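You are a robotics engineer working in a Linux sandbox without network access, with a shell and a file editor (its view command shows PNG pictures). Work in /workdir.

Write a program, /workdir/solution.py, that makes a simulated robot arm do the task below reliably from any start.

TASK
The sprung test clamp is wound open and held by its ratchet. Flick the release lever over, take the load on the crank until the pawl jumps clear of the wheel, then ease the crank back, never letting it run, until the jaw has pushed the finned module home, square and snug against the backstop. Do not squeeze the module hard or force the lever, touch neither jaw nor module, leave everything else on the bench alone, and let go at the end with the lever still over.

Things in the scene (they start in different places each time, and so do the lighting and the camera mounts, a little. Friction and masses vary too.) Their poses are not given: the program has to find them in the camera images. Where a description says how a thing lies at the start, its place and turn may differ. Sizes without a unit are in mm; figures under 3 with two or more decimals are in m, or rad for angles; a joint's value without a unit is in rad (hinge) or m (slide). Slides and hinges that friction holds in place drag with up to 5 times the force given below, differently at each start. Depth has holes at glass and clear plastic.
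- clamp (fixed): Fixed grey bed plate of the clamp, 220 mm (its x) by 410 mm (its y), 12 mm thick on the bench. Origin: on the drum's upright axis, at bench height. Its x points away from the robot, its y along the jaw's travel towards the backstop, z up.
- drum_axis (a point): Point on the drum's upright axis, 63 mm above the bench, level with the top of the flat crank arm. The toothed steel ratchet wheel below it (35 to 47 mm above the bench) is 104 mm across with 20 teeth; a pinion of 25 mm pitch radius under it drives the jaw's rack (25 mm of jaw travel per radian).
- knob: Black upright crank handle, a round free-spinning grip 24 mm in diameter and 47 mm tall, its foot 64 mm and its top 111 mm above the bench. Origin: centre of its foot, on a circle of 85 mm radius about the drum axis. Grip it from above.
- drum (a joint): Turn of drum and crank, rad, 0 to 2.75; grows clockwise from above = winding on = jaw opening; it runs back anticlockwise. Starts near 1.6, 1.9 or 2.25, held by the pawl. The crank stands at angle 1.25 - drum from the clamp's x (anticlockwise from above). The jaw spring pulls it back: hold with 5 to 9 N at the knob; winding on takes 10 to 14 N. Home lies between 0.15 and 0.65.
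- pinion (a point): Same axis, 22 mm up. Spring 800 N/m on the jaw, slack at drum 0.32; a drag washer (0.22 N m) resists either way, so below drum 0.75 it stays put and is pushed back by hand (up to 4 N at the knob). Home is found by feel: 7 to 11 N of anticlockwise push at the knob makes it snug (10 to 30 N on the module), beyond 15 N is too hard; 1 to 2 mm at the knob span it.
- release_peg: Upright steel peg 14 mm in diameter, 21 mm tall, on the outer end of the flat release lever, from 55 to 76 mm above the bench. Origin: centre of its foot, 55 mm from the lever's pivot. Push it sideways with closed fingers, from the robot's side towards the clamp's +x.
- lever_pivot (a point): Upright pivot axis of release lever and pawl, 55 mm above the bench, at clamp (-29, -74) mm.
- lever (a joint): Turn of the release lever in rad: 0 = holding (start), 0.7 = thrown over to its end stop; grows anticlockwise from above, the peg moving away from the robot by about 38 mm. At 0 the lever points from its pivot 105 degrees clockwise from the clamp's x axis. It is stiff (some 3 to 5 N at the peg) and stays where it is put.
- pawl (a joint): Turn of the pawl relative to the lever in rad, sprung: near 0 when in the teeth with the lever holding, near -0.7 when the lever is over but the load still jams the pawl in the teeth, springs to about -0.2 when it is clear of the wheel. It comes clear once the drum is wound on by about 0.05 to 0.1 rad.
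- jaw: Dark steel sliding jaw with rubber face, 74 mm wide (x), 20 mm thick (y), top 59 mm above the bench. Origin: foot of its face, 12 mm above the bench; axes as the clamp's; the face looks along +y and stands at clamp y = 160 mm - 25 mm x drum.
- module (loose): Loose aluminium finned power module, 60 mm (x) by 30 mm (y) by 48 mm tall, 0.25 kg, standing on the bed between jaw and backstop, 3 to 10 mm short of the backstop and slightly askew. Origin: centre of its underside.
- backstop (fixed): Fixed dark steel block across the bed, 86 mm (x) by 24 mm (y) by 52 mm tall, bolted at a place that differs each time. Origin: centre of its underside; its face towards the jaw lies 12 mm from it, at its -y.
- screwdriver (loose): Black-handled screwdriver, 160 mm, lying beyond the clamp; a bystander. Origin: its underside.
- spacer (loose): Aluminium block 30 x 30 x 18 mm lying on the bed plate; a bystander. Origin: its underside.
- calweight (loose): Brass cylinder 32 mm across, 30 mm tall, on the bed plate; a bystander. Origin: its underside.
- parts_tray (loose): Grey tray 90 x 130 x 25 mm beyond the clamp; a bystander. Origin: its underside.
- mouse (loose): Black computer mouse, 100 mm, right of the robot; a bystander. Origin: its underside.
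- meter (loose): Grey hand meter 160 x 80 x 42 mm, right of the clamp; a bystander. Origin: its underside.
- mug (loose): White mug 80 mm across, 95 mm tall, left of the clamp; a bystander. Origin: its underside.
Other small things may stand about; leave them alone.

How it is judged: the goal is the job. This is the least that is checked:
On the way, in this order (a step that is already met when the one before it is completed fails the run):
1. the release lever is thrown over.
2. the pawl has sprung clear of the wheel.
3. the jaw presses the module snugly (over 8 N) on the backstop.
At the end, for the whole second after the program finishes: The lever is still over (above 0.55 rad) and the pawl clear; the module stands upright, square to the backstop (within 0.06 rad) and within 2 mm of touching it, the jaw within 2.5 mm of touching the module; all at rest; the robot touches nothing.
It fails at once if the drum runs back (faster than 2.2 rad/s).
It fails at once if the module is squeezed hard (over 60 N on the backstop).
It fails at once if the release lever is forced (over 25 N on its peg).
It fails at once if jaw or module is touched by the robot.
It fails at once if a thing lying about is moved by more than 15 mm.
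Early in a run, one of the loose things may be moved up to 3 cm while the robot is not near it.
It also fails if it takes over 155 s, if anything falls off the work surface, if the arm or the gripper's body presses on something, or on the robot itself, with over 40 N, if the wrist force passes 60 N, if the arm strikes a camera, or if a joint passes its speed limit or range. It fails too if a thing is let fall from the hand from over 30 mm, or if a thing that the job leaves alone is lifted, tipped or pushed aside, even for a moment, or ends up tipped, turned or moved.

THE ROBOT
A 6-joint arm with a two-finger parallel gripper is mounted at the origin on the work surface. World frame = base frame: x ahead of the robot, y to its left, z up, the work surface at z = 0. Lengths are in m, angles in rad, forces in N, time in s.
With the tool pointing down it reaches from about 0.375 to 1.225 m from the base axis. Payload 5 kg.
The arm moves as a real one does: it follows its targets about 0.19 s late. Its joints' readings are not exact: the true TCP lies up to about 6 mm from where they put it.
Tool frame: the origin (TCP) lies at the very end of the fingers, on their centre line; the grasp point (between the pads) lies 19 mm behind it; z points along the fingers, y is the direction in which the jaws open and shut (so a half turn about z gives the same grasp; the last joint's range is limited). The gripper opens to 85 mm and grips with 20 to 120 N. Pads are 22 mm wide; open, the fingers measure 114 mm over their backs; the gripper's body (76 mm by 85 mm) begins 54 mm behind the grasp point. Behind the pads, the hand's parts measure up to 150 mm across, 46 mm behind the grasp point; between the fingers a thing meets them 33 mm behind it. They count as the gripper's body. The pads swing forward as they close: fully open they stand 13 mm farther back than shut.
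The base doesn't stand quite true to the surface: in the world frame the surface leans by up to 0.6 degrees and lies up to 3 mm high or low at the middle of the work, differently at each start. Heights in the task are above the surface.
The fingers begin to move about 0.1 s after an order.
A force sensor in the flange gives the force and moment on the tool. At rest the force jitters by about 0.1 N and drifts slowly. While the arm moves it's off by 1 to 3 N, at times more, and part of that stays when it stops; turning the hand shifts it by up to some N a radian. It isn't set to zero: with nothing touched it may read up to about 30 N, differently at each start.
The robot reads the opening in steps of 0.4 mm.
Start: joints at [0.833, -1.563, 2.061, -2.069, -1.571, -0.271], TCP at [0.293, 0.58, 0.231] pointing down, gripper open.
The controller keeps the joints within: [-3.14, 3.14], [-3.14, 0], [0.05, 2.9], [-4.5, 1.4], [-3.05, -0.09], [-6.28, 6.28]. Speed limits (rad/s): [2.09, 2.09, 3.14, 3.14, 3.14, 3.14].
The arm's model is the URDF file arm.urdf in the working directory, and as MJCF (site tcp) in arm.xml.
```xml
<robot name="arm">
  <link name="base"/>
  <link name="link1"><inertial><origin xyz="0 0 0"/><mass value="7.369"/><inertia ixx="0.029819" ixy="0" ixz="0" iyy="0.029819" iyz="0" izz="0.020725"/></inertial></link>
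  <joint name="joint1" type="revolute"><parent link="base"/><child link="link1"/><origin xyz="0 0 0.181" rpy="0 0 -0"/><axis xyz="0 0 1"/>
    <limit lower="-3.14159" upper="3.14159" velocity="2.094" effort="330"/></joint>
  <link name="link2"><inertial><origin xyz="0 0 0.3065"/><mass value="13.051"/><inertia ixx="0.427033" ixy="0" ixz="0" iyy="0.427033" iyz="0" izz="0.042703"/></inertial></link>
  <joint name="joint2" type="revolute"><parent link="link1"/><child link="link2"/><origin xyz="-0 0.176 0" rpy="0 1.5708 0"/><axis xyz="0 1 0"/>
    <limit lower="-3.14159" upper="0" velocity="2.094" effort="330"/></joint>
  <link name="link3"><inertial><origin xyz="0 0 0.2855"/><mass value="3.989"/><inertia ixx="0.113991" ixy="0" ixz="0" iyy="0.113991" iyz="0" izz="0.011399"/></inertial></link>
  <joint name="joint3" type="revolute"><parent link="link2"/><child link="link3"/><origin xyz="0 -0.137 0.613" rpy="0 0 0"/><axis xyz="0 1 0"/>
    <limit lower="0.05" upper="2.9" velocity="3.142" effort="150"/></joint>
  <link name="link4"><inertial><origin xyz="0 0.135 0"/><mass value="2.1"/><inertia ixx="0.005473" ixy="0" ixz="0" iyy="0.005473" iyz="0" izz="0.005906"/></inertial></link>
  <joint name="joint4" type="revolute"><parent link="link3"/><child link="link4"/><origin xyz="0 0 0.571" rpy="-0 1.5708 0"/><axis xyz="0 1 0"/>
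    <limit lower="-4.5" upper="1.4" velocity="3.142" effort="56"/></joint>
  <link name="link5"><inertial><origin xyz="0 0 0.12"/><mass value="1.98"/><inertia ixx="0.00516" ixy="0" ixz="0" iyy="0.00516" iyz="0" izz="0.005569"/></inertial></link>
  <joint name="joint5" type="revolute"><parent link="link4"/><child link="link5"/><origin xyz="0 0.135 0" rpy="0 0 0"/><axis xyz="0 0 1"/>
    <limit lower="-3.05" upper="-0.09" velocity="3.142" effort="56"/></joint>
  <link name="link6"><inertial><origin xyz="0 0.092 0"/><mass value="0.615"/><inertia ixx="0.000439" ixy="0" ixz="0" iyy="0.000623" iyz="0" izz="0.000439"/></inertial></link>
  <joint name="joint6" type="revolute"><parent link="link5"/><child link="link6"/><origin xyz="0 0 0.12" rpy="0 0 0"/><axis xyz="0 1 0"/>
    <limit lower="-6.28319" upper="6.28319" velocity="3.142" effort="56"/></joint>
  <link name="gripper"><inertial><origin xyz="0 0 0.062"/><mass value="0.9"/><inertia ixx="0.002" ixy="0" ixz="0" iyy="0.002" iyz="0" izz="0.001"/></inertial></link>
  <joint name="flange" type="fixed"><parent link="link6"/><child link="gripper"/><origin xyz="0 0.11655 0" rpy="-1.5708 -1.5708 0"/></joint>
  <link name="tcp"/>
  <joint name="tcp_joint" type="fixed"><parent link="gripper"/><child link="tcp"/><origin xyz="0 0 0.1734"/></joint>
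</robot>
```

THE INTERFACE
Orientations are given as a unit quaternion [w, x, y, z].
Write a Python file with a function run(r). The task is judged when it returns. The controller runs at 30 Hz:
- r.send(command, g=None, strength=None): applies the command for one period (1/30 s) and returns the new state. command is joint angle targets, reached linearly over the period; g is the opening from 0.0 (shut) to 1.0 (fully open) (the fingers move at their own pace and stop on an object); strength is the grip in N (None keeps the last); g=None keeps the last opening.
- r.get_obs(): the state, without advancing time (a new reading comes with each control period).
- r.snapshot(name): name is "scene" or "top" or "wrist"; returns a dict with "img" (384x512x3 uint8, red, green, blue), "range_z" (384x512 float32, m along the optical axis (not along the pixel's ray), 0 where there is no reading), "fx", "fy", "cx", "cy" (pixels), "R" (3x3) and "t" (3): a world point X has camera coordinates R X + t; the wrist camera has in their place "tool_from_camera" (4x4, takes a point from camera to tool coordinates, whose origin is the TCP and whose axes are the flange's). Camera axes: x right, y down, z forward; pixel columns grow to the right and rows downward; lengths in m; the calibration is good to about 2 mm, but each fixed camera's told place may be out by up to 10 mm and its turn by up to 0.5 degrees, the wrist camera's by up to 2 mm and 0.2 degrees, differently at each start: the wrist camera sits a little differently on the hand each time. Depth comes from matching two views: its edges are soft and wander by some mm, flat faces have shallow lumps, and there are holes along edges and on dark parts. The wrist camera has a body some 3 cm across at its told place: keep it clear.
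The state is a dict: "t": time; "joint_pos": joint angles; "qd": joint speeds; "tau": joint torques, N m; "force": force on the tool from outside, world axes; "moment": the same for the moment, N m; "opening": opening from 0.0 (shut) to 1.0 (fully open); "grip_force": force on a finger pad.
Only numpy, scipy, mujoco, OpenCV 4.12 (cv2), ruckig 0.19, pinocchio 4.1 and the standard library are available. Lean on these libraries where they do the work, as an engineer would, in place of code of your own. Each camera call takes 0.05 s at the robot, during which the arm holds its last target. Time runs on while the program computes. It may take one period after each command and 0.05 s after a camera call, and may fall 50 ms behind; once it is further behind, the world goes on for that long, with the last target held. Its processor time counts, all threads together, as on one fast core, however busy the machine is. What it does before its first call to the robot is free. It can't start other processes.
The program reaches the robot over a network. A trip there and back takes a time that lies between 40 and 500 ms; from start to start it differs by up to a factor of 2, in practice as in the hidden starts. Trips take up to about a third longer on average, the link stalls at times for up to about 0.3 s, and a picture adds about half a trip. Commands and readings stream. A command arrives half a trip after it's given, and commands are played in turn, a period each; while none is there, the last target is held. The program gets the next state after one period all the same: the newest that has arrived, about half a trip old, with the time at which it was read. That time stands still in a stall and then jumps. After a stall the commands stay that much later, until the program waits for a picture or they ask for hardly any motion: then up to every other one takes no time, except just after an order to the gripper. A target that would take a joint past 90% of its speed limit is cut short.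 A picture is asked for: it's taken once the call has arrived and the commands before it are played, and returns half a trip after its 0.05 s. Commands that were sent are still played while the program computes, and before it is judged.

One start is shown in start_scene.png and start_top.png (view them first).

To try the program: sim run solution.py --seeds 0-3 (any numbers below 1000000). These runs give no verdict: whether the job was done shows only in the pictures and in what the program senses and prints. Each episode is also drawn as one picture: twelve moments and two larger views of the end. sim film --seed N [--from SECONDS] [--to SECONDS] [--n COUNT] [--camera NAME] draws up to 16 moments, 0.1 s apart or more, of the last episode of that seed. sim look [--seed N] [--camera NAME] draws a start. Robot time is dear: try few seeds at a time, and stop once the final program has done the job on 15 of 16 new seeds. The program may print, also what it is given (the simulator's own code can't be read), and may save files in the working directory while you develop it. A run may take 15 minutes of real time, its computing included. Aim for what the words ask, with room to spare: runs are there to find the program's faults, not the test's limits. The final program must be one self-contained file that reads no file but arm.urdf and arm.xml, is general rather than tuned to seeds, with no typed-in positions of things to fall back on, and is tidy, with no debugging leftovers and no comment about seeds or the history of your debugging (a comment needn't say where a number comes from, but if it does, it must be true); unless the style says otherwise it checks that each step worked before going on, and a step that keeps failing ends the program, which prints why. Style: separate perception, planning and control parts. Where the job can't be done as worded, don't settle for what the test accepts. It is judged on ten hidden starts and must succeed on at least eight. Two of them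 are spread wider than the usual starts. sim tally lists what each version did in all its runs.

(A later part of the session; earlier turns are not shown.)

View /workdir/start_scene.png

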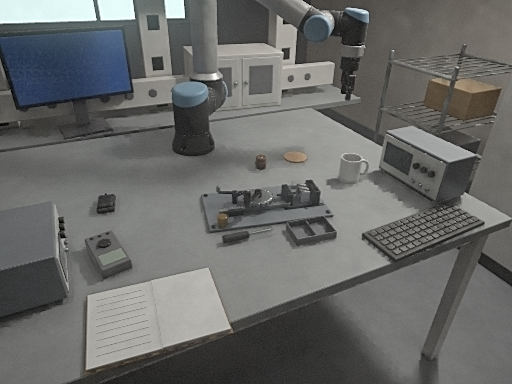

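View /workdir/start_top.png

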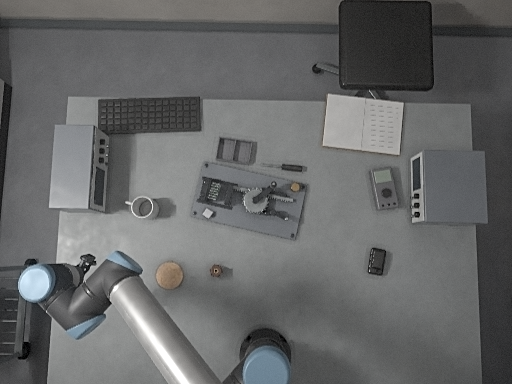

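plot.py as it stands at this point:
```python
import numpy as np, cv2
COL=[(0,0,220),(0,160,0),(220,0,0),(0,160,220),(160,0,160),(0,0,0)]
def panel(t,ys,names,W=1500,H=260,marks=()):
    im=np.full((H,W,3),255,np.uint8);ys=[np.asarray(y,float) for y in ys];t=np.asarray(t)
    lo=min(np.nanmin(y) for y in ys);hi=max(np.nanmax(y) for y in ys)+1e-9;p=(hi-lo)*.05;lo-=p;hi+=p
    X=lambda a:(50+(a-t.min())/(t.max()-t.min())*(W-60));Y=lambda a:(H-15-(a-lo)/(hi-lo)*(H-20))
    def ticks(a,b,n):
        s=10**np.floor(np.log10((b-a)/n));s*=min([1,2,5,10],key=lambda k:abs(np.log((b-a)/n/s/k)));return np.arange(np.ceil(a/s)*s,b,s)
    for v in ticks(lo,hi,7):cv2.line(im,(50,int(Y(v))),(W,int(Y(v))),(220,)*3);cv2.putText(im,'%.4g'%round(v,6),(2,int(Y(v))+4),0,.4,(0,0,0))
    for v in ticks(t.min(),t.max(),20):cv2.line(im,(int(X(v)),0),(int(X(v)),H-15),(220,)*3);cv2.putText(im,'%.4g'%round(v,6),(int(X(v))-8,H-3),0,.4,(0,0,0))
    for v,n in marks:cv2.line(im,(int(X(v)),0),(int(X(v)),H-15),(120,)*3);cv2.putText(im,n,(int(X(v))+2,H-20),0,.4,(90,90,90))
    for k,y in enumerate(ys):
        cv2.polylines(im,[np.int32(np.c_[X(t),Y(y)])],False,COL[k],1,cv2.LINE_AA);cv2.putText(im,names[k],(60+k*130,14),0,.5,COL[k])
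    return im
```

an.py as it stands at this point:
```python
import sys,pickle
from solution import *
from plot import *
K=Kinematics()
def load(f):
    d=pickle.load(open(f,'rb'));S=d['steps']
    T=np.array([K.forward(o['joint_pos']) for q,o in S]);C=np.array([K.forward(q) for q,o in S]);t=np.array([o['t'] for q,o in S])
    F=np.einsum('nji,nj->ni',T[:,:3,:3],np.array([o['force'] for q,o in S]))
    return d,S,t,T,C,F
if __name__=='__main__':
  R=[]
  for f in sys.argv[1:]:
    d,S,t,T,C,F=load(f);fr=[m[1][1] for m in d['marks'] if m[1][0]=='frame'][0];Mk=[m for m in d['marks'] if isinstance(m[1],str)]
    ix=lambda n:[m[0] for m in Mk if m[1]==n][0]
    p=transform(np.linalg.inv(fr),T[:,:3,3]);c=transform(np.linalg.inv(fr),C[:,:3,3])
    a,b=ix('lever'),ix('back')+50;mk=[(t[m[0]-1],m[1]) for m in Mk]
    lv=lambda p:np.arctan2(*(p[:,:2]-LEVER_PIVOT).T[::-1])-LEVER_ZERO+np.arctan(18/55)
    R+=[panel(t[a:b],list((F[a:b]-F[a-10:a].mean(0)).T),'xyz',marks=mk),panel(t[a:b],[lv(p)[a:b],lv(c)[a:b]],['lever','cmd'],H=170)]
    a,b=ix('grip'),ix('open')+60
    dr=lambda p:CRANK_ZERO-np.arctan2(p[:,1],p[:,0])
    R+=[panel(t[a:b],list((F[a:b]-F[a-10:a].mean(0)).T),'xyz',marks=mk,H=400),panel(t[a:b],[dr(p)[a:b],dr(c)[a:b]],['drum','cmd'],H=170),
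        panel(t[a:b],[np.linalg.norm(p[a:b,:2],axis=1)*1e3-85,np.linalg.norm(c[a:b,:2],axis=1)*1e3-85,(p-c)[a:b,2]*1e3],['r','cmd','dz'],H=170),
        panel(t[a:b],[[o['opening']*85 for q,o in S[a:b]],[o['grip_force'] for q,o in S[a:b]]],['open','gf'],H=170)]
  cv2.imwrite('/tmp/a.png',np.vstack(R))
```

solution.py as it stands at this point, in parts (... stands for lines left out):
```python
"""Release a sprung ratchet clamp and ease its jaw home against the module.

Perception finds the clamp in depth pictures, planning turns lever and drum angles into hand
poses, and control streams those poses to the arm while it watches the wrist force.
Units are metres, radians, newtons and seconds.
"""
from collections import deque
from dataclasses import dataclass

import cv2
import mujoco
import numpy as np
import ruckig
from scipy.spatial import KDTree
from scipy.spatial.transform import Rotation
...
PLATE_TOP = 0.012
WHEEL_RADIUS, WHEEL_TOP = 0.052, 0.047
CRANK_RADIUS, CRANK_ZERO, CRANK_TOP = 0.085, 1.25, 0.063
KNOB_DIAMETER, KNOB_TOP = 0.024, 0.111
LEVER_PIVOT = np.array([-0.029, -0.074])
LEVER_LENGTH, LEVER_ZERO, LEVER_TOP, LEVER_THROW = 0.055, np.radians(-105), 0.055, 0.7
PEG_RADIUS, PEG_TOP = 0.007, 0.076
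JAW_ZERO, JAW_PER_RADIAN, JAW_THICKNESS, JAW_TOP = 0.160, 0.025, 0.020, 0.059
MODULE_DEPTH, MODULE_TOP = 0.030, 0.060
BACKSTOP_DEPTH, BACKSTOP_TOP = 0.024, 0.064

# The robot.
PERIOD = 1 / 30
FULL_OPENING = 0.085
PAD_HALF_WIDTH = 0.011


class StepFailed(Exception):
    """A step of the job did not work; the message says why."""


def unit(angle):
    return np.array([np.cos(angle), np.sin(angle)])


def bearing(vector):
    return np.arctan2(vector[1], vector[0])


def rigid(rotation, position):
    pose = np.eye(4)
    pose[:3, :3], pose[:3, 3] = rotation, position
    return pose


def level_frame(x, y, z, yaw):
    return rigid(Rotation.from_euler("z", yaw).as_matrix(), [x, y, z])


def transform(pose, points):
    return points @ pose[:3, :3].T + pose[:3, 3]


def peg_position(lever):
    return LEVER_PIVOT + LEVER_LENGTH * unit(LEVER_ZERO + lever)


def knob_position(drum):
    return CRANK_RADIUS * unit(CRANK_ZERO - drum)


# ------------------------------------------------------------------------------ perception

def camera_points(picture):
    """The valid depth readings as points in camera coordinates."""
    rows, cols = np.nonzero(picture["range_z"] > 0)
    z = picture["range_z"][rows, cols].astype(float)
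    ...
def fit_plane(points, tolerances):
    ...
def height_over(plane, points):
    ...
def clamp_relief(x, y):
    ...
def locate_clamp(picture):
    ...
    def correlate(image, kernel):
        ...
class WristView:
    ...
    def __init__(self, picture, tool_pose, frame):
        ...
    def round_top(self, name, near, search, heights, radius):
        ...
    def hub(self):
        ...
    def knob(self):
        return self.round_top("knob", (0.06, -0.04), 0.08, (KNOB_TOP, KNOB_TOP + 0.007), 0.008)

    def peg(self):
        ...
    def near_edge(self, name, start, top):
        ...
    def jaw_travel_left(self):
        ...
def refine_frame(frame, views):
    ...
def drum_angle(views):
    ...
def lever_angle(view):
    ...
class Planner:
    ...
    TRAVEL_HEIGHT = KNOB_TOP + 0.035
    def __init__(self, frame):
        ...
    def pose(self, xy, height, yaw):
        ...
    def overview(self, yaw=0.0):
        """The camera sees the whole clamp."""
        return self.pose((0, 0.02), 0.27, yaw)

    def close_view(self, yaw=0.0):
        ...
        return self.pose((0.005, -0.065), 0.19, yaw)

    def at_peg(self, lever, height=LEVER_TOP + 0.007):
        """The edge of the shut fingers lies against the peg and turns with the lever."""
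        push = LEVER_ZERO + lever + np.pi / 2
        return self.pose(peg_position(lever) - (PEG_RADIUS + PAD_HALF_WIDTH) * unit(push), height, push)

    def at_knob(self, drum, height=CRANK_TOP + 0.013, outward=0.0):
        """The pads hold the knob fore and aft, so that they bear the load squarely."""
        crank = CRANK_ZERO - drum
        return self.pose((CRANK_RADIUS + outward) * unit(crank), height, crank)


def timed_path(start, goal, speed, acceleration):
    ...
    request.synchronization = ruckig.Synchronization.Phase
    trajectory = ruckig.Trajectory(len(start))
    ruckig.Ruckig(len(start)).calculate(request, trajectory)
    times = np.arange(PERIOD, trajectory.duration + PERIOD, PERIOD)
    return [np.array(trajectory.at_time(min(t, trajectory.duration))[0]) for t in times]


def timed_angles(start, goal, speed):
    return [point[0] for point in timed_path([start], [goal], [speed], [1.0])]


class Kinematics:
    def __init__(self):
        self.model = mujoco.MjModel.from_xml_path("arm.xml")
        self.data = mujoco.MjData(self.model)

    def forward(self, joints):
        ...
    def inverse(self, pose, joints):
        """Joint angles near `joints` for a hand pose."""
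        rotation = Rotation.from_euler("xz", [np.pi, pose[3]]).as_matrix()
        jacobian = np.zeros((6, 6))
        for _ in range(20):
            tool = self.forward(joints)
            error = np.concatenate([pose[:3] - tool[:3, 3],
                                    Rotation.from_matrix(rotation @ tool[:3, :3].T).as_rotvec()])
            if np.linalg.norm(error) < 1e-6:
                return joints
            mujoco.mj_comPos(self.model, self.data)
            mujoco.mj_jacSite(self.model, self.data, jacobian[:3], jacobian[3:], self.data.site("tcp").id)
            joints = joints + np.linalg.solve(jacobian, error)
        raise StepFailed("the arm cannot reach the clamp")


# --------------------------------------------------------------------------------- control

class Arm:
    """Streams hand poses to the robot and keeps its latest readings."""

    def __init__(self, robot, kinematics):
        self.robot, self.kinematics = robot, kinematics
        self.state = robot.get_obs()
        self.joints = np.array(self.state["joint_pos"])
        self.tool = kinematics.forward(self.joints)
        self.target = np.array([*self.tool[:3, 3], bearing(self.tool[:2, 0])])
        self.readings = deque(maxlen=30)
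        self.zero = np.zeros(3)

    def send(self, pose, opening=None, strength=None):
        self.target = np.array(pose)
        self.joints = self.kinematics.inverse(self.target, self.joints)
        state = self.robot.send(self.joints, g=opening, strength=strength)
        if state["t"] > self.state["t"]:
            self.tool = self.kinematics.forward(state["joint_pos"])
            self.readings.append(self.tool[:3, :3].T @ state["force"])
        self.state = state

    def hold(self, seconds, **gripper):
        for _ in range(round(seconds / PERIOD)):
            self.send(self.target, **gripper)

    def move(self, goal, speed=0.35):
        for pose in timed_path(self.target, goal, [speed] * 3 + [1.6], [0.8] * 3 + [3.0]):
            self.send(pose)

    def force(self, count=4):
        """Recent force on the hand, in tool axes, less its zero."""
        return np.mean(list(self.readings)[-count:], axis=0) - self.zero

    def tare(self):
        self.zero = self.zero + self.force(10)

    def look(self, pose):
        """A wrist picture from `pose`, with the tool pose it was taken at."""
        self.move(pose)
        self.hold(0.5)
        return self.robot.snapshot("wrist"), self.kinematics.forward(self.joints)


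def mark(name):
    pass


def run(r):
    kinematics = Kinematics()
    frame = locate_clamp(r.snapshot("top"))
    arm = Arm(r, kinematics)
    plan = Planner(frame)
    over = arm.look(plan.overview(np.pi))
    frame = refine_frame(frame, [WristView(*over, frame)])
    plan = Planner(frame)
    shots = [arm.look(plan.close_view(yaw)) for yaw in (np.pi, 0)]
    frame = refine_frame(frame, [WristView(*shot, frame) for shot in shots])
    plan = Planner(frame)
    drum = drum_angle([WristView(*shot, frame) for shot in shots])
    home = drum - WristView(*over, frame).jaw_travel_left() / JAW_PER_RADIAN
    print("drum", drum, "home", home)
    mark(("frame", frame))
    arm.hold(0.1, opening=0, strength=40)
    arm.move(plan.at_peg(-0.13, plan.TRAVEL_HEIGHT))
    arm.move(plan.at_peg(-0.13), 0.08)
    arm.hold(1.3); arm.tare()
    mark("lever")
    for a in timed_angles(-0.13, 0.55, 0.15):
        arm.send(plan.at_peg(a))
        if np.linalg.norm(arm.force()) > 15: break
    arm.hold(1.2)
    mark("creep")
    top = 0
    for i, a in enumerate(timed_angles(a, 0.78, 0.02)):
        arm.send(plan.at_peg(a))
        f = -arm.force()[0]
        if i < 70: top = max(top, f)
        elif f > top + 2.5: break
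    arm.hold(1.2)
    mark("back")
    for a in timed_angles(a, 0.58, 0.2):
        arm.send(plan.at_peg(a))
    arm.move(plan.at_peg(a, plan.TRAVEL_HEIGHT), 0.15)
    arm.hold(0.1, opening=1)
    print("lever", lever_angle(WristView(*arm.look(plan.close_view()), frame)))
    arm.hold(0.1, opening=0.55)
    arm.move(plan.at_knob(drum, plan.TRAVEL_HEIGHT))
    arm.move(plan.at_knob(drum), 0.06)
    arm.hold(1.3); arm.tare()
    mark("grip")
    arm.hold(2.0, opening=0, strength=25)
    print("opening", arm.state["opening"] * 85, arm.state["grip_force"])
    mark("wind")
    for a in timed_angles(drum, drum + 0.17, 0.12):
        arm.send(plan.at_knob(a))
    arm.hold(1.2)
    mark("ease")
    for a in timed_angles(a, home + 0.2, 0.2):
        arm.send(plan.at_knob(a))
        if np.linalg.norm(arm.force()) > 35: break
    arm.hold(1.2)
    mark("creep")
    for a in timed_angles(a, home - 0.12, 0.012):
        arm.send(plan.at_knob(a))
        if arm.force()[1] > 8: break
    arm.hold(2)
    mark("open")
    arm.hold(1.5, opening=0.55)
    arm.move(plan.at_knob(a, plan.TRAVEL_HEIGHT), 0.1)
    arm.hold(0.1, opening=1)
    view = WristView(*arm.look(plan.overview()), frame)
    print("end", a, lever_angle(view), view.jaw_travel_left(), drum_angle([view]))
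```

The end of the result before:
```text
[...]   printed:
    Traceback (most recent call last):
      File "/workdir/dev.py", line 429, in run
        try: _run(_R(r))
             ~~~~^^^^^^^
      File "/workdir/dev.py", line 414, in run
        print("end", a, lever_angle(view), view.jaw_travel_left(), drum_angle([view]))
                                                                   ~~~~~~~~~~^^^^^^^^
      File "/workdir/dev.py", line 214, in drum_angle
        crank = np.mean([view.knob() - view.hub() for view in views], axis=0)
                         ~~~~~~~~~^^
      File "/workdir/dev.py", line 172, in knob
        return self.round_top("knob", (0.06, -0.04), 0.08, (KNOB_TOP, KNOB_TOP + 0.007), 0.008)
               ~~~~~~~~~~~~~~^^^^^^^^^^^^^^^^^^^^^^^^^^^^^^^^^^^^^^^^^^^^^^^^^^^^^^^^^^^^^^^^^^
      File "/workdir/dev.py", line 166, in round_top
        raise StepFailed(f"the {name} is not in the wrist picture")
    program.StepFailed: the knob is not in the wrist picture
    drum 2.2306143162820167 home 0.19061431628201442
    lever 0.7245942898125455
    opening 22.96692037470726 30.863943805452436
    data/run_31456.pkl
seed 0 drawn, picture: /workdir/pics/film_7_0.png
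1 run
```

```bash
cd /workdir; python3 an.py data/run_31456.pkl
```

View /tmp/a.png

View /workdir/pics/film_7_0.png

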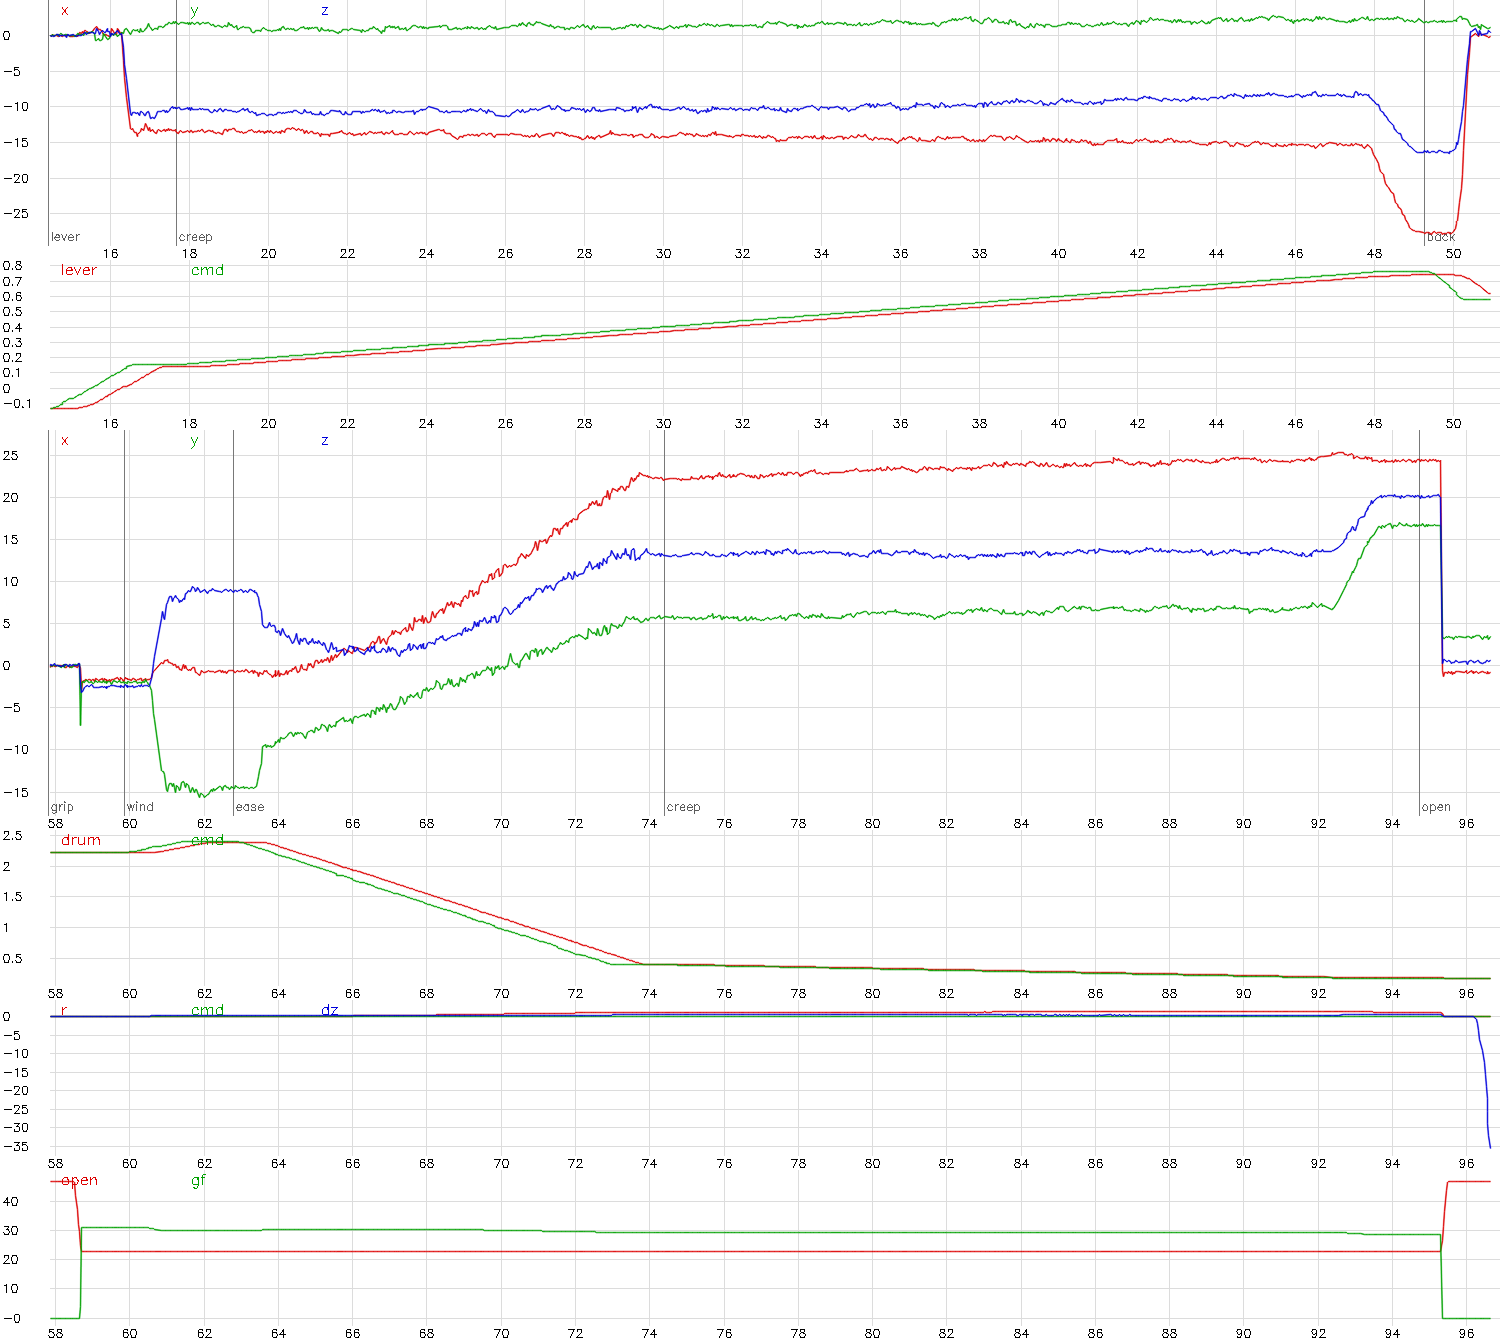

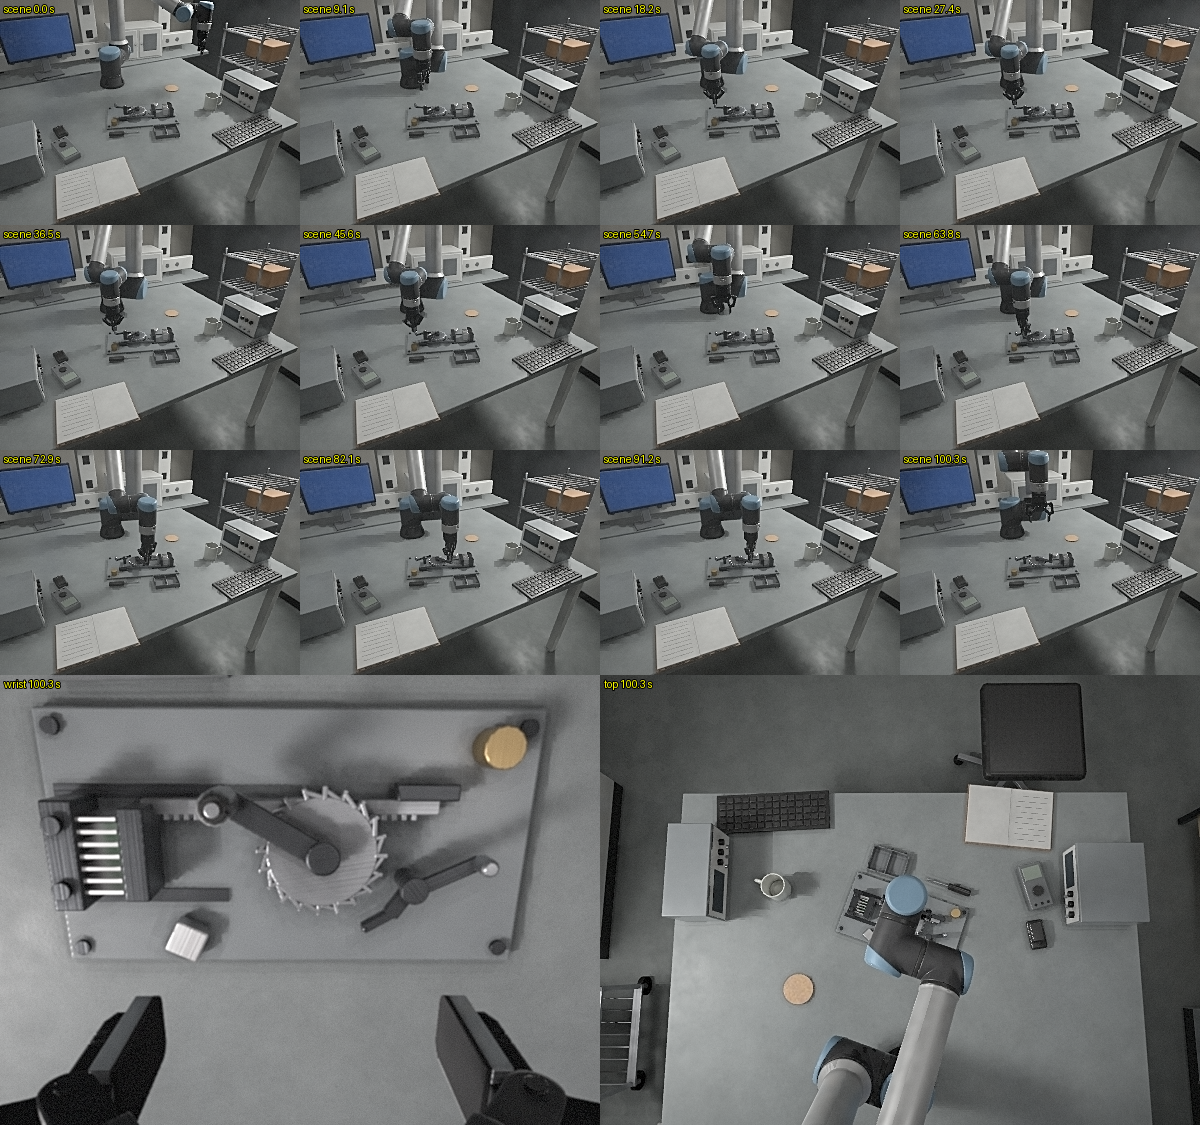

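```bash
cd /workdir; cat > t3.py <<'E'
from an import *
np.set_printoptions(precision=3,suppress=True,linewidth=150)
d,S,t,T,C,F=load('data/run_31456.pkl');Mk=[m for m in d['marks'] if isinstance(m[1],str)];print(Mk)
fr=[m[1][1] for m in d['marks'] if m[1][0]=='frame'][0]
def J(q):
    K.forward(q);mujoco.mj_comPos(K.model,K.data);j=np.zeros((6,6));mujoco.mj_jacSite(K.model,K.data,j[:3],j[3:],0);return j
for (i,n),z in zip([Mk[1],Mk[2],Mk[4],Mk[5],Mk[6],Mk[7]],[Mk[0][0]]*2+[Mk[3][0]]*4):
    i-=1;q,o=S[i];j=J(q);dq=o['joint_pos']-q;f=F[i-3:i+1].mean(0)-F[z-10:z].mean(0)
    print(n,'f',f,'dx',T[i,:3,:3].T@(T[i,:3,3]-C[i,:3,3])*1e3,'K',(j[:3].T@(T[i,:3,:3]@f))/dq,'dq',dq*1e3)
p=transform(np.linalg.inv(fr),T[:,:3,3]);lv=np.arctan2(*(p[:,:2]-LEVER_PIVOT).T[::-1])-LEVER_ZERO+np.arctan(18/55)
a=Mk[0][0];f=F-F[a-10:a].mean(0)
for i in list(range(a+36,a+56,2))+list(range(Mk[2][0]-52,Mk[2][0]+45,5)):print(round(t[i],2),round(lv[i],4),f[i])
a=Mk[3][0];f=F-F[a-10:a].mean(0);dr=CRANK_ZERO-np.arctan2(p[:,1],p[:,0])
for i in range(Mk[7][0]-85,Mk[7][0]-20,5):print(round(t[i],2),round(dr[i],4),f[i])
for n,pic,q in d['pics'][1:]:
    v=WristView(pic,K.forward(q),fr);print(v.hub()*1e3,v.peg()*1e3,lever_angle(v))
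    try:print(v.jaw_travel_left())
    except Exception as e:print(e)
E
python3 t3.py
```

```text
[(328, 'lever'), (426, 'creep'), (1371, 'back'), (1606, 'grip'), (1666, 'wind'), (1753, 'ease'), (2102, 'creep'), (2711, 'open')]
creep f [-13.349   1.809 -10.191] dx [-0.725 -0.081  0.344] K [ 3369.152 11108.063  6108.615  2474.686  3409.893     0.059] dq [ 0.062 -0.229  0.638  0.967 -0.428  0.143]
back f [-27.622   2.054 -16.319] dx [-1.225 -0.047  0.405] K [15401.205 13765.86   5209.556  2304.722  2612.056     0.473] dq [-0.412 -0.366  0.826  1.286 -2.42   0.037]
wind f [-1.675 -1.984 -2.457] dx [ 0.087 -0.26  -0.211] K [15943.998 13081.3    5080.621  2102.059  2799.568     2.636] dq [ 0.079 -0.097 -0.281 -0.178  0.267  0.   ]
ease f [ -0.591 -14.516   8.887] dx [ 0.093 -0.791 -0.337] K [14310.477 14117.718  5720.565  2393.276  2484.516    -0.127] dq [ 0.162  0.224 -0.664 -0.954  1.032 -0.003]
creep f [22.103  5.78  13.149] dx [ 1.261  0.263 -0.493] K [ 8260.104 13339.942  7134.396  2815.156  1887.557    -0.415] dq [ 0.341  0.39  -1.055 -1.486  1.75   0.034]
open f [24.327 16.62  20.139] dx [ 1.29   0.866 -0.596] K [ 5125.124 13792.127  7064.562  2786.97   1944.581     4.369] dq [ 0.206  0.585 -1.341 -1.995  1.611 -0.004]
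15.72 -0.0805 [ 0.906 -0.655  0.194]
15.79 -0.0707 [ 0.398 -0.465  0.798]
15.86 -0.0608 [-0.014  0.176  0.41 ]
15.92 -0.051 [ 0.045 -0.503  1.007]
15.98 -0.0434 [-0.051 -0.429  0.541]
16.04 -0.0335 [0.96  0.35  0.262]
16.11 -0.0235 [0.287 0.275 0.311]
16.19 -0.011 [ 1.019 -0.052  0.689]
16.26 -0.001 [0.371 0.361 0.166]
16.33 0.0091 [-3.441  0.339 -1.675]
47.52 0.7211 [-15.187   2.132  -7.908]
47.7 0.7246 [-15.631   2.493  -8.459]
47.84 0.7274 [-15.356   2.235  -8.297]
48.05 0.7301 [-17.372   2.349  -9.734]
48.18 0.7317 [-19.258   2.448 -10.7  ]
48.35 0.7336 [-21.385   2.336 -11.953]
48.56 0.7362 [-23.538   2.438 -13.393]
48.68 0.7376 [-24.604   2.373 -14.22 ]
48.85 0.7397 [-26.579   2.088 -15.433]
48.98 0.7405 [-27.32    2.034 -16.014]
49.23 0.7408 [-27.597   1.908 -16.346]
49.4 0.7409 [-27.79    2.053 -16.345]
49.56 0.7409 [-27.755   1.929 -16.347]
49.72 0.7409 [-27.871   1.926 -16.278]
49.88 0.7409 [-27.685   2.041 -16.567]
50.0 0.7407 [-27.438   2.127 -16.192]
50.08 0.7393 [-25.898   2.454 -15.32 ]
50.25 0.7294 [-16.184   2.403  -9.742]
50.56 0.6872 [0.33  1.401 1.015]
50.71 0.6574 [0.231 1.592 0.073]
91.86 0.1962 [24.514  7.464 13.389]
92.08 0.1935 [24.834  7.368 13.609]
92.13 0.1929 [24.825  7.142 13.539]
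92.38 0.1899 [25.328  6.687 13.689]
92.41 0.1896 [25.074  6.835 13.676]
92.75 0.1868 [25.045  9.578 15.098]
92.9 0.1859 [25.161 10.86  16.301]
92.99 0.1853 [24.714 11.706 16.023]
93.25 0.1837 [24.611 14.018 17.675]
93.37 0.183 [24.69  14.638 18.895]
93.59 0.1818 [24.344 16.292 19.988]
93.71 0.1816 [24.246 16.538 20.004]
93.88 0.1816 [24.274 16.738 20.191]
[-0.721 -0.416] [ -44.557 -125.267] -0.0220822053743448
0.05100000000000006
[-0.144 -0.912] [ -43.606 -126.158] -0.013259373608901504
the backstop is not in the wrist picture
[0.053 1.356] [ -42.022 -124.679] 0.015619527292151547
the backstop is not in the wrist picture
[0.268 1.356] [  -4.725 -120.76 ] 0.7245942898125455
the backstop is not in the wrist picture
[-0.308  3.224] [  -4.262 -120.633] 0.7273474659548345
0.0005000000000000004
```

```bash
cd /workdir; python3 - <<'E'
s=open('solution.py').read()
s=s[:s.index('# --------------------------------------------------------------------------------- control')]
s=s.replace("from dataclasses import dataclass\n","")
s=s.replace("MODULE_DEPTH, MODULE_TOP = 0.030, 0.060\nBACKSTOP_DEPTH, BACKSTOP_TOP = 0.024, 0.064\n","MODULE_DEPTH, BACKSTOP_TOP = 0.030, 0.064\n")
s=s.replace("PAD_HALF_WIDTH = 0.011\n",'''PAD_HALF_WIDTH = 0.011
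SETTLE_TIME = 1.3           # covers the link's round trip, a stall and the arm's lag
HAND_STIFFNESS = 10e3       # N/m, sideways at the fingertips
YIELD_RATE = 3e-5           # m/s per N, slow enough to stay stable over the link
YIELD_RANGE = 0.004

# The job.
LEVER_GOAL = LEVER_THROW - 0.03     # a stiff lever leaves too little force to spare for its end stop
LEVER_OVER = 0.62                   # least angle, as the camera sees it, that counts as over
LEVER_FORCE_LIMIT = 22.0
CRANK_FORCE_LIMIT = 30.0
SNUG_RISE = 6.0                     # push at the knob beyond its drag: about 20 N on the module
''')
s=s.replace('''def knob_position(drum):
    return CRANK_RADIUS * unit(CRANK_ZERO - drum)


''','')
s=s.replace('''self.round_top("knob", (0.06, -0.04), 0.08,''','''self.round_top("knob", (0, 0), CRANK_RADIUS + 0.02,''')
s=s.replace("self.pose((0, 0.02), 0.27, yaw)","self.pose((0, 0.03), 0.27, yaw)")
s=s.replace(", outward=0.0):","):").replace("(CRANK_RADIUS + outward) * unit","CRANK_RADIUS * unit")
s=s.replace('''def timed_angles(start, goal, speed):
    return [point[0] for point in timed_path([start], [goal], [speed], [1.0])]


''','')
s=s.replace('''        rotation = Rotation.from_euler("xz", [np.pi, pose[3]]).as_matrix()
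''','''        rotation = hand_rotation(pose[3])
''')
s=s.replace('''def transform(pose, points):''','''def hand_rotation(yaw):
    """Tool axes with the fingers pointing down."""
    return Rotation.from_euler("xz", [np.pi, yaw]).as_matrix()


def transform(pose, points):''')
s+='''# --------------------------------------------------------------------------------- control

class Arm:
    """Streams hand poses to the robot and keeps its latest readings."""

    def __init__(self, robot, kinematics):
        self.robot, self.kinematics = robot, kinematics
        self.state = robot.get_obs()
        self.joints = np.array(self.state["joint_pos"])
        self.tool = kinematics.forward(self.joints)
        self.target = np.array([*self.tool[:3, 3], bearing(self.tool[:2, 0])])
        self.readings = deque(maxlen=10)
        self.zero = np.zeros(3)
        self.fresh = True

    def send(self, pose, opening=None, strength=None):
        self.target = np.array(pose)
        self.joints = self.kinematics.inverse(self.target, self.joints)
        state = self.robot.send(self.joints, g=opening, strength=strength)
        self.fresh = state["t"] > self.state["t"]
        self.state = state
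        if self.fresh:
            self.tool = self.kinematics.forward(state["joint_pos"])
            self.readings.append(self.tool[:3, :3].T @ state["force"])

    def force(self, count=4):
        """Recent force on the hand less its zero, in tool axes, where the zero shifts least."""
        return np.mean(list(self.readings)[-count:], axis=0) - self.zero

    def tare(self):
        self.zero = np.mean(self.readings, axis=0)

    def hold(self, seconds):
        for _ in range(round(seconds / PERIOD)):
            self.send(self.target)

    def set_gripper(self, width, strength=None):
        self.send(self.target, width / FULL_OPENING, strength)

    def await_gripper(self, low, high):
        """Wait for the fingers to rest with their gap between two widths; False if they don't."""
        widths = deque(maxlen=8)
        for _ in range(round(3.0 / PERIOD)):
            self.send(self.target)
            if self.fresh:
                widths.append(self.state["opening"] * FULL_OPENING)
            if len(widths) == widths.maxlen and low < min(widths) and max(widths) < high:
                return True
        return False

    def poses_to(self, goal, speed):
        return timed_path(self.target, goal, [speed] * 3 + [1.6], [0.8] * 3 + [3.0])

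    def move(self, goal, speed=0.35):
        for pose in self.poses_to(goal, speed):
            self.send(pose)

    def descend(self, above, goal):
        """Go to `above`, lower the hand to `goal` and zero the force there."""
        self.tare()
        self.move(above)
        for pose in self.poses_to(goal, 0.04) + [goal] * round(SETTLE_TIME / PERIOD):
            self.send(pose)
            if self.force()[2] < -10:
                self.move(above, 0.1)
                raise StepFailed("the fingers met something on the way down")
        self.tare()

    def look(self, pose):
        """A wrist picture from `pose`, with the tool pose it was taken at."""
        self.move(pose)
        self.hold(0.5)
        return self.robot.snapshot("wrist"), self.kinematics.forward(self.joints)


class Stroke:
    """Turns a hinged part while the hand gives way to forces across the part's arc.

    `path` maps the part's angle to a hand pose that turns with it. The working direction is
    `sense` (+1 or -1) in that angle and `push` in tool axes.
    """

    def __init__(self, arm, name, path, angle, radius, sense, push, force_limit):
        self.arm, self.name, self.path, self.angle = arm, name, path, angle
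        self.sense, self.push, self.force_limit = sense, np.array(push), force_limit
        self.give = 1 / (HAND_STIFFNESS * radius)       # rad that the hand springs back per N
        self.offset = np.zeros(3)

    def resistance(self, count=4):
        return -self.arm.force(count) @ self.push

    def angle_reached(self):
        """The commanded angle that the latest reading belongs to, told by the hand's turn."""
        lag = bearing(self.arm.tool[:2, 0]) - self.arm.target[3]
        return self.angle + self.sense * bearing(unit(lag))

    def step(self, angle):
        if self.arm.fresh:
            across = self.arm.force() + self.resistance() * self.push
            across -= np.clip(across, -0.7, 0.7)
            self.offset = np.clip(self.offset + YIELD_RATE * PERIOD * across, -YIELD_RANGE, YIELD_RANGE)
        self.angle = angle
        pose = self.path(angle)
        pose[:3] += hand_rotation(pose[3]) @ self.offset
        self.arm.send(pose)

    def guarded_step(self, angle):
        self.step(angle)
        force = np.linalg.norm(self.arm.force())
        if force > self.force_limit:
            self.back_off(self.angle_reached() - self.resistance() * self.give * self.sense)
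            raise StepFailed(f"the {self.name} resists with {force:.0f} N")

    def angles_to(self, goal, speed):
        return [point[0] for point in timed_path([self.angle], [goal], [speed], [1.0])]

    def turn_to(self, goal, speed):
        for angle in self.angles_to(goal, speed):
            self.guarded_step(angle)

    def back_off(self, goal):
        for angle in self.angles_to(goal, 0.25):
            self.step(angle)

    def settle(self, seconds=SETTLE_TIME):
        """Wait for the readings to catch up and return the resistance."""
        for _ in range(round(seconds / PERIOD)):
            self.guarded_step(self.angle)
        return self.resistance(8)

    def creep(self, limit, speed, rise):
        """Advance at speed(angle) until the resistance rises by `rise` over its recent level.

        Returns that level, or None on reaching `limit` first. Waits while the link stalls.
        """
        recent = deque([self.resistance(8)] * 45, maxlen=100)
        while (limit - self.angle) * self.sense > 0:
            self.guarded_step(self.angle + self.arm.fresh * self.sense * speed(self.angle) * PERIOD)
            if self.arm.fresh:
                level = np.median(list(recent)[:-30])
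                recent.append(self.resistance())
                if recent[-1] > level + rise:
                    return level
        return None


# --------------------------------------------------------------------------------- the job

def survey(arm, frame):
    """Plan for the clamp as the wrist camera finds it, and the drum's angle."""
    rough = WristView(*arm.look(Planner(frame).overview(np.pi)), frame)
    frame = refine_frame(frame, [rough])
    shots = [arm.look(Planner(frame).close_view(yaw)) for yaw in (np.pi, 0)]
    frame = refine_frame(frame, [WristView(*shot, frame) for shot in shots])
    return Planner(frame), drum_angle([WristView(*shot, frame) for shot in shots])


def inspect(arm, plan):
    arm.set_gripper(FULL_OPENING)
    return WristView(*arm.look(plan.overview()), plan.frame)


def push_lever(arm, plan, lever):
    """Push the peg from its present angle to just short of the end stop."""
    start = lever - 0.07
    arm.set_gripper(0, strength=40)
    arm.descend(plan.at_peg(start, plan.TRAVEL_HEIGHT), plan.at_peg(start))
    stroke = Stroke(arm, "lever", plan.at_peg, start, LEVER_LENGTH, +1, (1, 0, 0), LEVER_FORCE_LIMIT)
    slack = 0.0
    if stroke.creep(lever + 0.05, lambda angle: 0.018, rise=1.7) is not None:
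        touch = stroke.angle_reached() - stroke.resistance() * stroke.give
        slack = np.clip(touch - lever, -0.03, 0.03) if lever == 0 else 0.0
    stroke.settle(2.0)
    stroke.turn_to(stroke.angle + 0.04, 0.02)
    stroke.turn_to(max(stroke.angle, LEVER_GOAL - 0.06), 0.12)
    drag = stroke.settle()
    stroke.creep(LEVER_GOAL + slack + drag * stroke.give, lambda angle: 0.02, rise=2.0)
    stroke.back_off(stroke.angle - 0.12)
    arm.move(plan.at_peg(stroke.angle, plan.TRAVEL_HEIGHT), 0.15)


def throw_lever(arm, plan):
    """Throw the lever over; returns the view that shows it so."""
    lever = 0.0
    for _ in range(2):
        push_lever(arm, plan, lever)
        view = inspect(arm, plan)
        lever = lever_angle(view)
        if lever > LEVER_OVER:
            return view
    raise StepFailed(f"the lever stays at {lever:.2f} rad")


def grip_knob(arm, plan, drum):
    for _ in range(2):
        arm.set_gripper(2 * KNOB_DIAMETER)
        arm.descend(plan.at_knob(drum, plan.TRAVEL_HEIGHT), plan.at_knob(drum))
        arm.set_gripper(0, strength=30)
        if arm.await_gripper(KNOB_DIAMETER - 0.004, KNOB_DIAMETER + 0.003):
            return Stroke(arm, "crank", plan.at_knob, drum, CRANK_RADIUS, -1, (0, -1, 0), CRANK_FORCE_LIMIT)
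        let_go(arm, plan, drum)
        drum = drum_angle([inspect(arm, plan)])
    raise StepFailed("the fingers do not close on the knob")


def let_go(arm, plan, drum):
    arm.set_gripper(2 * KNOB_DIAMETER)
    if not arm.await_gripper(1.6 * KNOB_DIAMETER, np.inf):
        raise StepFailed("the fingers do not open")
    arm.move(plan.at_knob(drum, plan.TRAVEL_HEIGHT), 0.1)


def free_pawl(crank):
    """Wind on to unload the pawl; it is clear if the drum then passes back over its tooth."""
    tooth = crank.angle
    for wind in (0.17, 0.26):
        crank.turn_to(tooth + wind, 0.1)
        crank.settle(0.5)
        crank.turn_to(tooth + 0.04, 0.12)
        before = crank.settle()
        crank.turn_to(tooth - 0.025, 0.06)
        if crank.settle() < before + 4.0:
            return
    crank.turn_to(tooth, 0.06)
    raise StepFailed("the pawl does not come clear of the wheel")


def press_home(crank, home):
    """Ease back to near the expected home, feel for the module to seat, and make it snug."""
    def speed(drum):
        return np.interp(drum - home, [0.06, 0.22], [0.007, 0.035])

    crank.turn_to(min(crank.angle, home + 0.22), 0.16)
    crank.settle()
    limit = home - 0.15
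    while (drag := crank.creep(limit, speed, rise=1.5)) is not None:
        rise = crank.settle() - drag
        while 1.0 < rise < SNUG_RISE - 0.5 and crank.angle > limit:
            crank.turn_to(crank.angle - (SNUG_RISE + 0.5 - rise) * crank.give, 0.01)
            rise = crank.settle() - drag
        if rise >= SNUG_RISE - 0.5:
            return rise
    raise StepFailed("the jaw meets no resistance where the module should seat")


def release_clamp(robot):
    kinematics = Kinematics()
    frame = locate_clamp(robot.snapshot("top"))
    arm = Arm(robot, kinematics)
    plan, drum = survey(arm, frame)
    view = throw_lever(arm, plan)
    home = drum - view.jaw_travel_left() / JAW_PER_RADIAN
    if not 0.0 < home < 0.8:
        raise StepFailed(f"the backstop is not where a module could seat (drum {home:.2f} rad)")

    crank = grip_knob(arm, plan, drum)
    free_pawl(crank)
    rise = press_home(crank, home)
    let_go(arm, plan, crank.angle)

    view = inspect(arm, plan)
    lever, gap = lever_angle(view), view.jaw_travel_left()
    if lever < LEVER_OVER or gap > 0.002:
        raise StepFailed(f"the lever ends at {lever:.2f} rad, the jaw {gap * 1e3:.1f} mm from home")
    print(f"Done: module pressed with about {rise * CRANK_RADIUS / JAW_PER_RADIAN:.0f} N, "
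          f"jaw {gap * 1e3:.1f} mm from home, lever at {lever:.2f} rad.")


def run(r):
    try:
        release_clamp(r)
    except StepFailed as failure:
        print(f"Stopped: {failure}.")
'''
open('solution.py','w').write(s)
E
cat > mkdev.sh <<'E'
cat solution.py - > dev.py <<'X'

import pickle as _pk
_LOG=dict(steps=[],marks=[],pics=[],calls=[])
def _wrap(f,name):
    def g(*a,**k):
        i=len(_LOG['steps']);_LOG['marks'].append((i,name));res=f(*a,**k)
        if name=='survey':_LOG['marks'].append((i,('frame',res[0].frame)));_LOG['drum']=res[1]
        _LOG['calls'].append((name,i,len(_LOG['steps']),[x for x in a if isinstance(x,float)],res if isinstance(res,float) else None))
        return res
    return g
for _n in ('survey','push_lever','inspect','grip_knob','free_pawl','press_home','let_go'): globals()[_n]=_wrap(globals()[_n],_n)
for _n in ('creep','settle','back_off'): setattr(Stroke,_n,_wrap(getattr(Stroke,_n),_n))
Arm.descend=_wrap(Arm.descend,'descend')
_run=run
class _R:
    def __init__(s,r): s.r=r
    def get_obs(s): return s.r.get_obs()
    def send(s,q,g=None,strength=None):
        o=s.r.send(q,g=g,strength=strength);_LOG['steps'].append((np.array(q),o));s.q=np.array(q);return o
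    def snapshot(s,n):
        p=s.r.snapshot(n);_LOG['pics'].append((n,p,getattr(s,'q',None)));return p
def run(r):
    name='data/run_%05d.pkl'%(int(abs(r.get_obs()['force'][0])*1e4)%100000)
    try: _run(_R(r))
    finally: _pk.dump(_LOG,open(name,'wb'));print(name)
X
E
cat > an.py <<'E'
import sys,pickle
from solution import *
from plot import *
K=Kinematics()
def load(f):
    d=pickle.load(open(f,'rb'));S=d['steps']
    T=np.array([K.forward(o['joint_pos']) for q,o in S]);C=np.array([K.forward(q) for q,o in S]);t=np.array([o['t'] for q,o in S])
    F=np.einsum('nji,nj->ni',T[:,:3,:3],np.array([o['force'] for q,o in S]))
    return d,S,t,T,C,F
if __name__=='__main__':
  R=[]
  for f in sys.argv[1:]:
    d,S,t,T,C,F=load(f);fr=[m[1][1] for m in d['marks'] if m[1][0]=='frame'][0];Mk=[m for m in d['marks'] if isinstance(m[1],str)]
    calls=lambda n:[c for c in d['calls'] if c[0]==n]
    p=transform(np.linalg.inv(fr),T[:,:3,3]);c=transform(np.linalg.inv(fr),C[:,:3,3]);mk=[(t[min(m[0],len(t)-1)],m[1][:5]) for m in Mk]
    sm=lambda x:np.convolve(x,np.ones(2)/2,'same')
    a,b=calls('descend')[0][2],calls('back_off')[0][2]+40;f1=F[a:b]-F[a-10:a].mean(0)
    V=[WristView(pic,K.forward(q),fr) for n,pic,q in d['pics'][1:]]
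    print(f,'clamp',np.round(fr[:3,3],3),round(bearing(fr[:2,0]),2),'drum %.3f'%d['drum'],'T %.0f'%t[-1])
    print('  lever: peak %.1f  drag %.1f  seen'%(sm(np.linalg.norm(f1,axis=1)).max(),[c[4] for c in calls('settle')][1]),np.round([lever_angle(v) for v in V],3),'end creep',calls('creep')[1][3:])
    r1=panel(t[a:b],list(f1.T)+[np.linalg.norm(f1,axis=1)],'xyzn',marks=mk,W=600,H=300)
    if not calls('grip_knob'):R.append(np.hstack([r1,r1,r1]));continue
    a=calls('descend')[-1][2];b=min(len(t),(calls('let_go')[-1][2] if calls('let_go') else len(t)));f2=F[a:b]-F[a-10:a].mean(0)
    R.append(np.hstack([r1,panel(t[a:b],list(f2.T),'xyz',marks=mk,W=1200,H=300)]))
    dr=CRANK_ZERO-np.arctan2(p[:,1],p[:,0])
    if calls('press_home'):
        ph=calls('press_home')[0];cr=calls('creep')[2:];e=ph[2];free=F[b-25:b-15].mean(0)
        v=V[3];jb=v.near_edge('j',.07,JAW_TOP);bs=v.near_edge('b',jb+.04,BACKSTOP_TOP)
        print('  home pred %.3f (abs %.3f) felt %.3f end %.3f cam %.3f  creeps %d rise %.1f  push abs %.1f peak %.1f maxF %.1f gap %.1f'%(ph[3][0],(.19-bs+v.hub()[1])/.025,dr[cr[-1][2]-1],dr[e],drum_angle([V[-1]]),len(cr),ph[4],(F[e-8:e].mean(0)-free)[1],sm(F[ph[1]:b,1]-free[1]).max(),np.linalg.norm(f2,axis=1).max(),V[-1].jaw_travel_left()*1e3))
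  cv2.imwrite('/tmp/a.png',np.vstack(R))
  ims=[pickle.load(open(f,'rb'))['pics'][-1][1]['img'][60:270,:,::-1] for f in sys.argv[1:]]
  while len(ims)%2:ims.append(ims[0]*0)
  cv2.imwrite('/tmp/b.png',cv2.resize(np.vstack([np.hstack(ims[i:i+2]) for i in range(0,len(ims),2)]),None,fx=1.6,fy=1.6,interpolation=cv2.INTER_CUBIC))
E
sh mkdev.sh; sim run dev.py --seeds 0-1 | tee /tmp/out; python3 an.py $(grep -o 'data/run.*pkl' /tmp/out)
```

View /tmp/a.png

```text
seed 0: ran (106.17 s, 0.27 s of it while the program computed)
  peaks (forces smoothed over 0.04 s; joint_speed as a share of its limit): {'wrist_N': 16.42, 'joint_speed': 0.58}
  printed:
    Done: module pressed with about 20 N, jaw -0.3 mm from home, lever at 0.67 rad.
    data/run_31456.pkl
seed 1: ran (85.58 s, 0.45 s of it while the program computed)
  peaks (forces smoothed over 0.04 s; joint_speed as a share of its limit): {'wrist_N': 11.21, 'joint_speed': 0.69}
  printed:
    Done: module pressed with about 20 N, jaw 0.8 mm from home, lever at 0.67 rad.
    data/run_07053.pkl
seed 0 drawn, picture: /workdir/pics/film_9_0.png
seed 1 drawn, picture: /workdir/pics/film_9_1.png
2 run
data/run_31456.pkl clamp [ 0.503 -0.017  0.004] -0.35 drum 2.234 T 104
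  lever: peak 16.5  drag 15.4  seen [-0.046 -0.011  0.014  0.669  0.672] end creep ([np.float64(0.7021925543137894)], None)
  home pred 0.244 (abs 0.194) felt 0.190 end 0.187 cam 0.216  creeps 1 rise 5.8  push abs 9.2 peak 9.3 maxF 17.3 gap -0.3
data/run_07053.pkl clamp [0.578 0.058 0.001] -0.18 drum 1.599 T 83
  lever: peak 11.0  drag 10.1  seen [ 0.001 -0.015  0.02   0.681  0.668] end creep ([np.float64(0.7040124438125661)], None)
  home pred 0.549 (abs 0.505) felt 0.562 end 0.558 cam 0.590  creeps 1 rise 5.9  push abs 7.1 peak 7.2 maxF 11.7 gap 0.8
```

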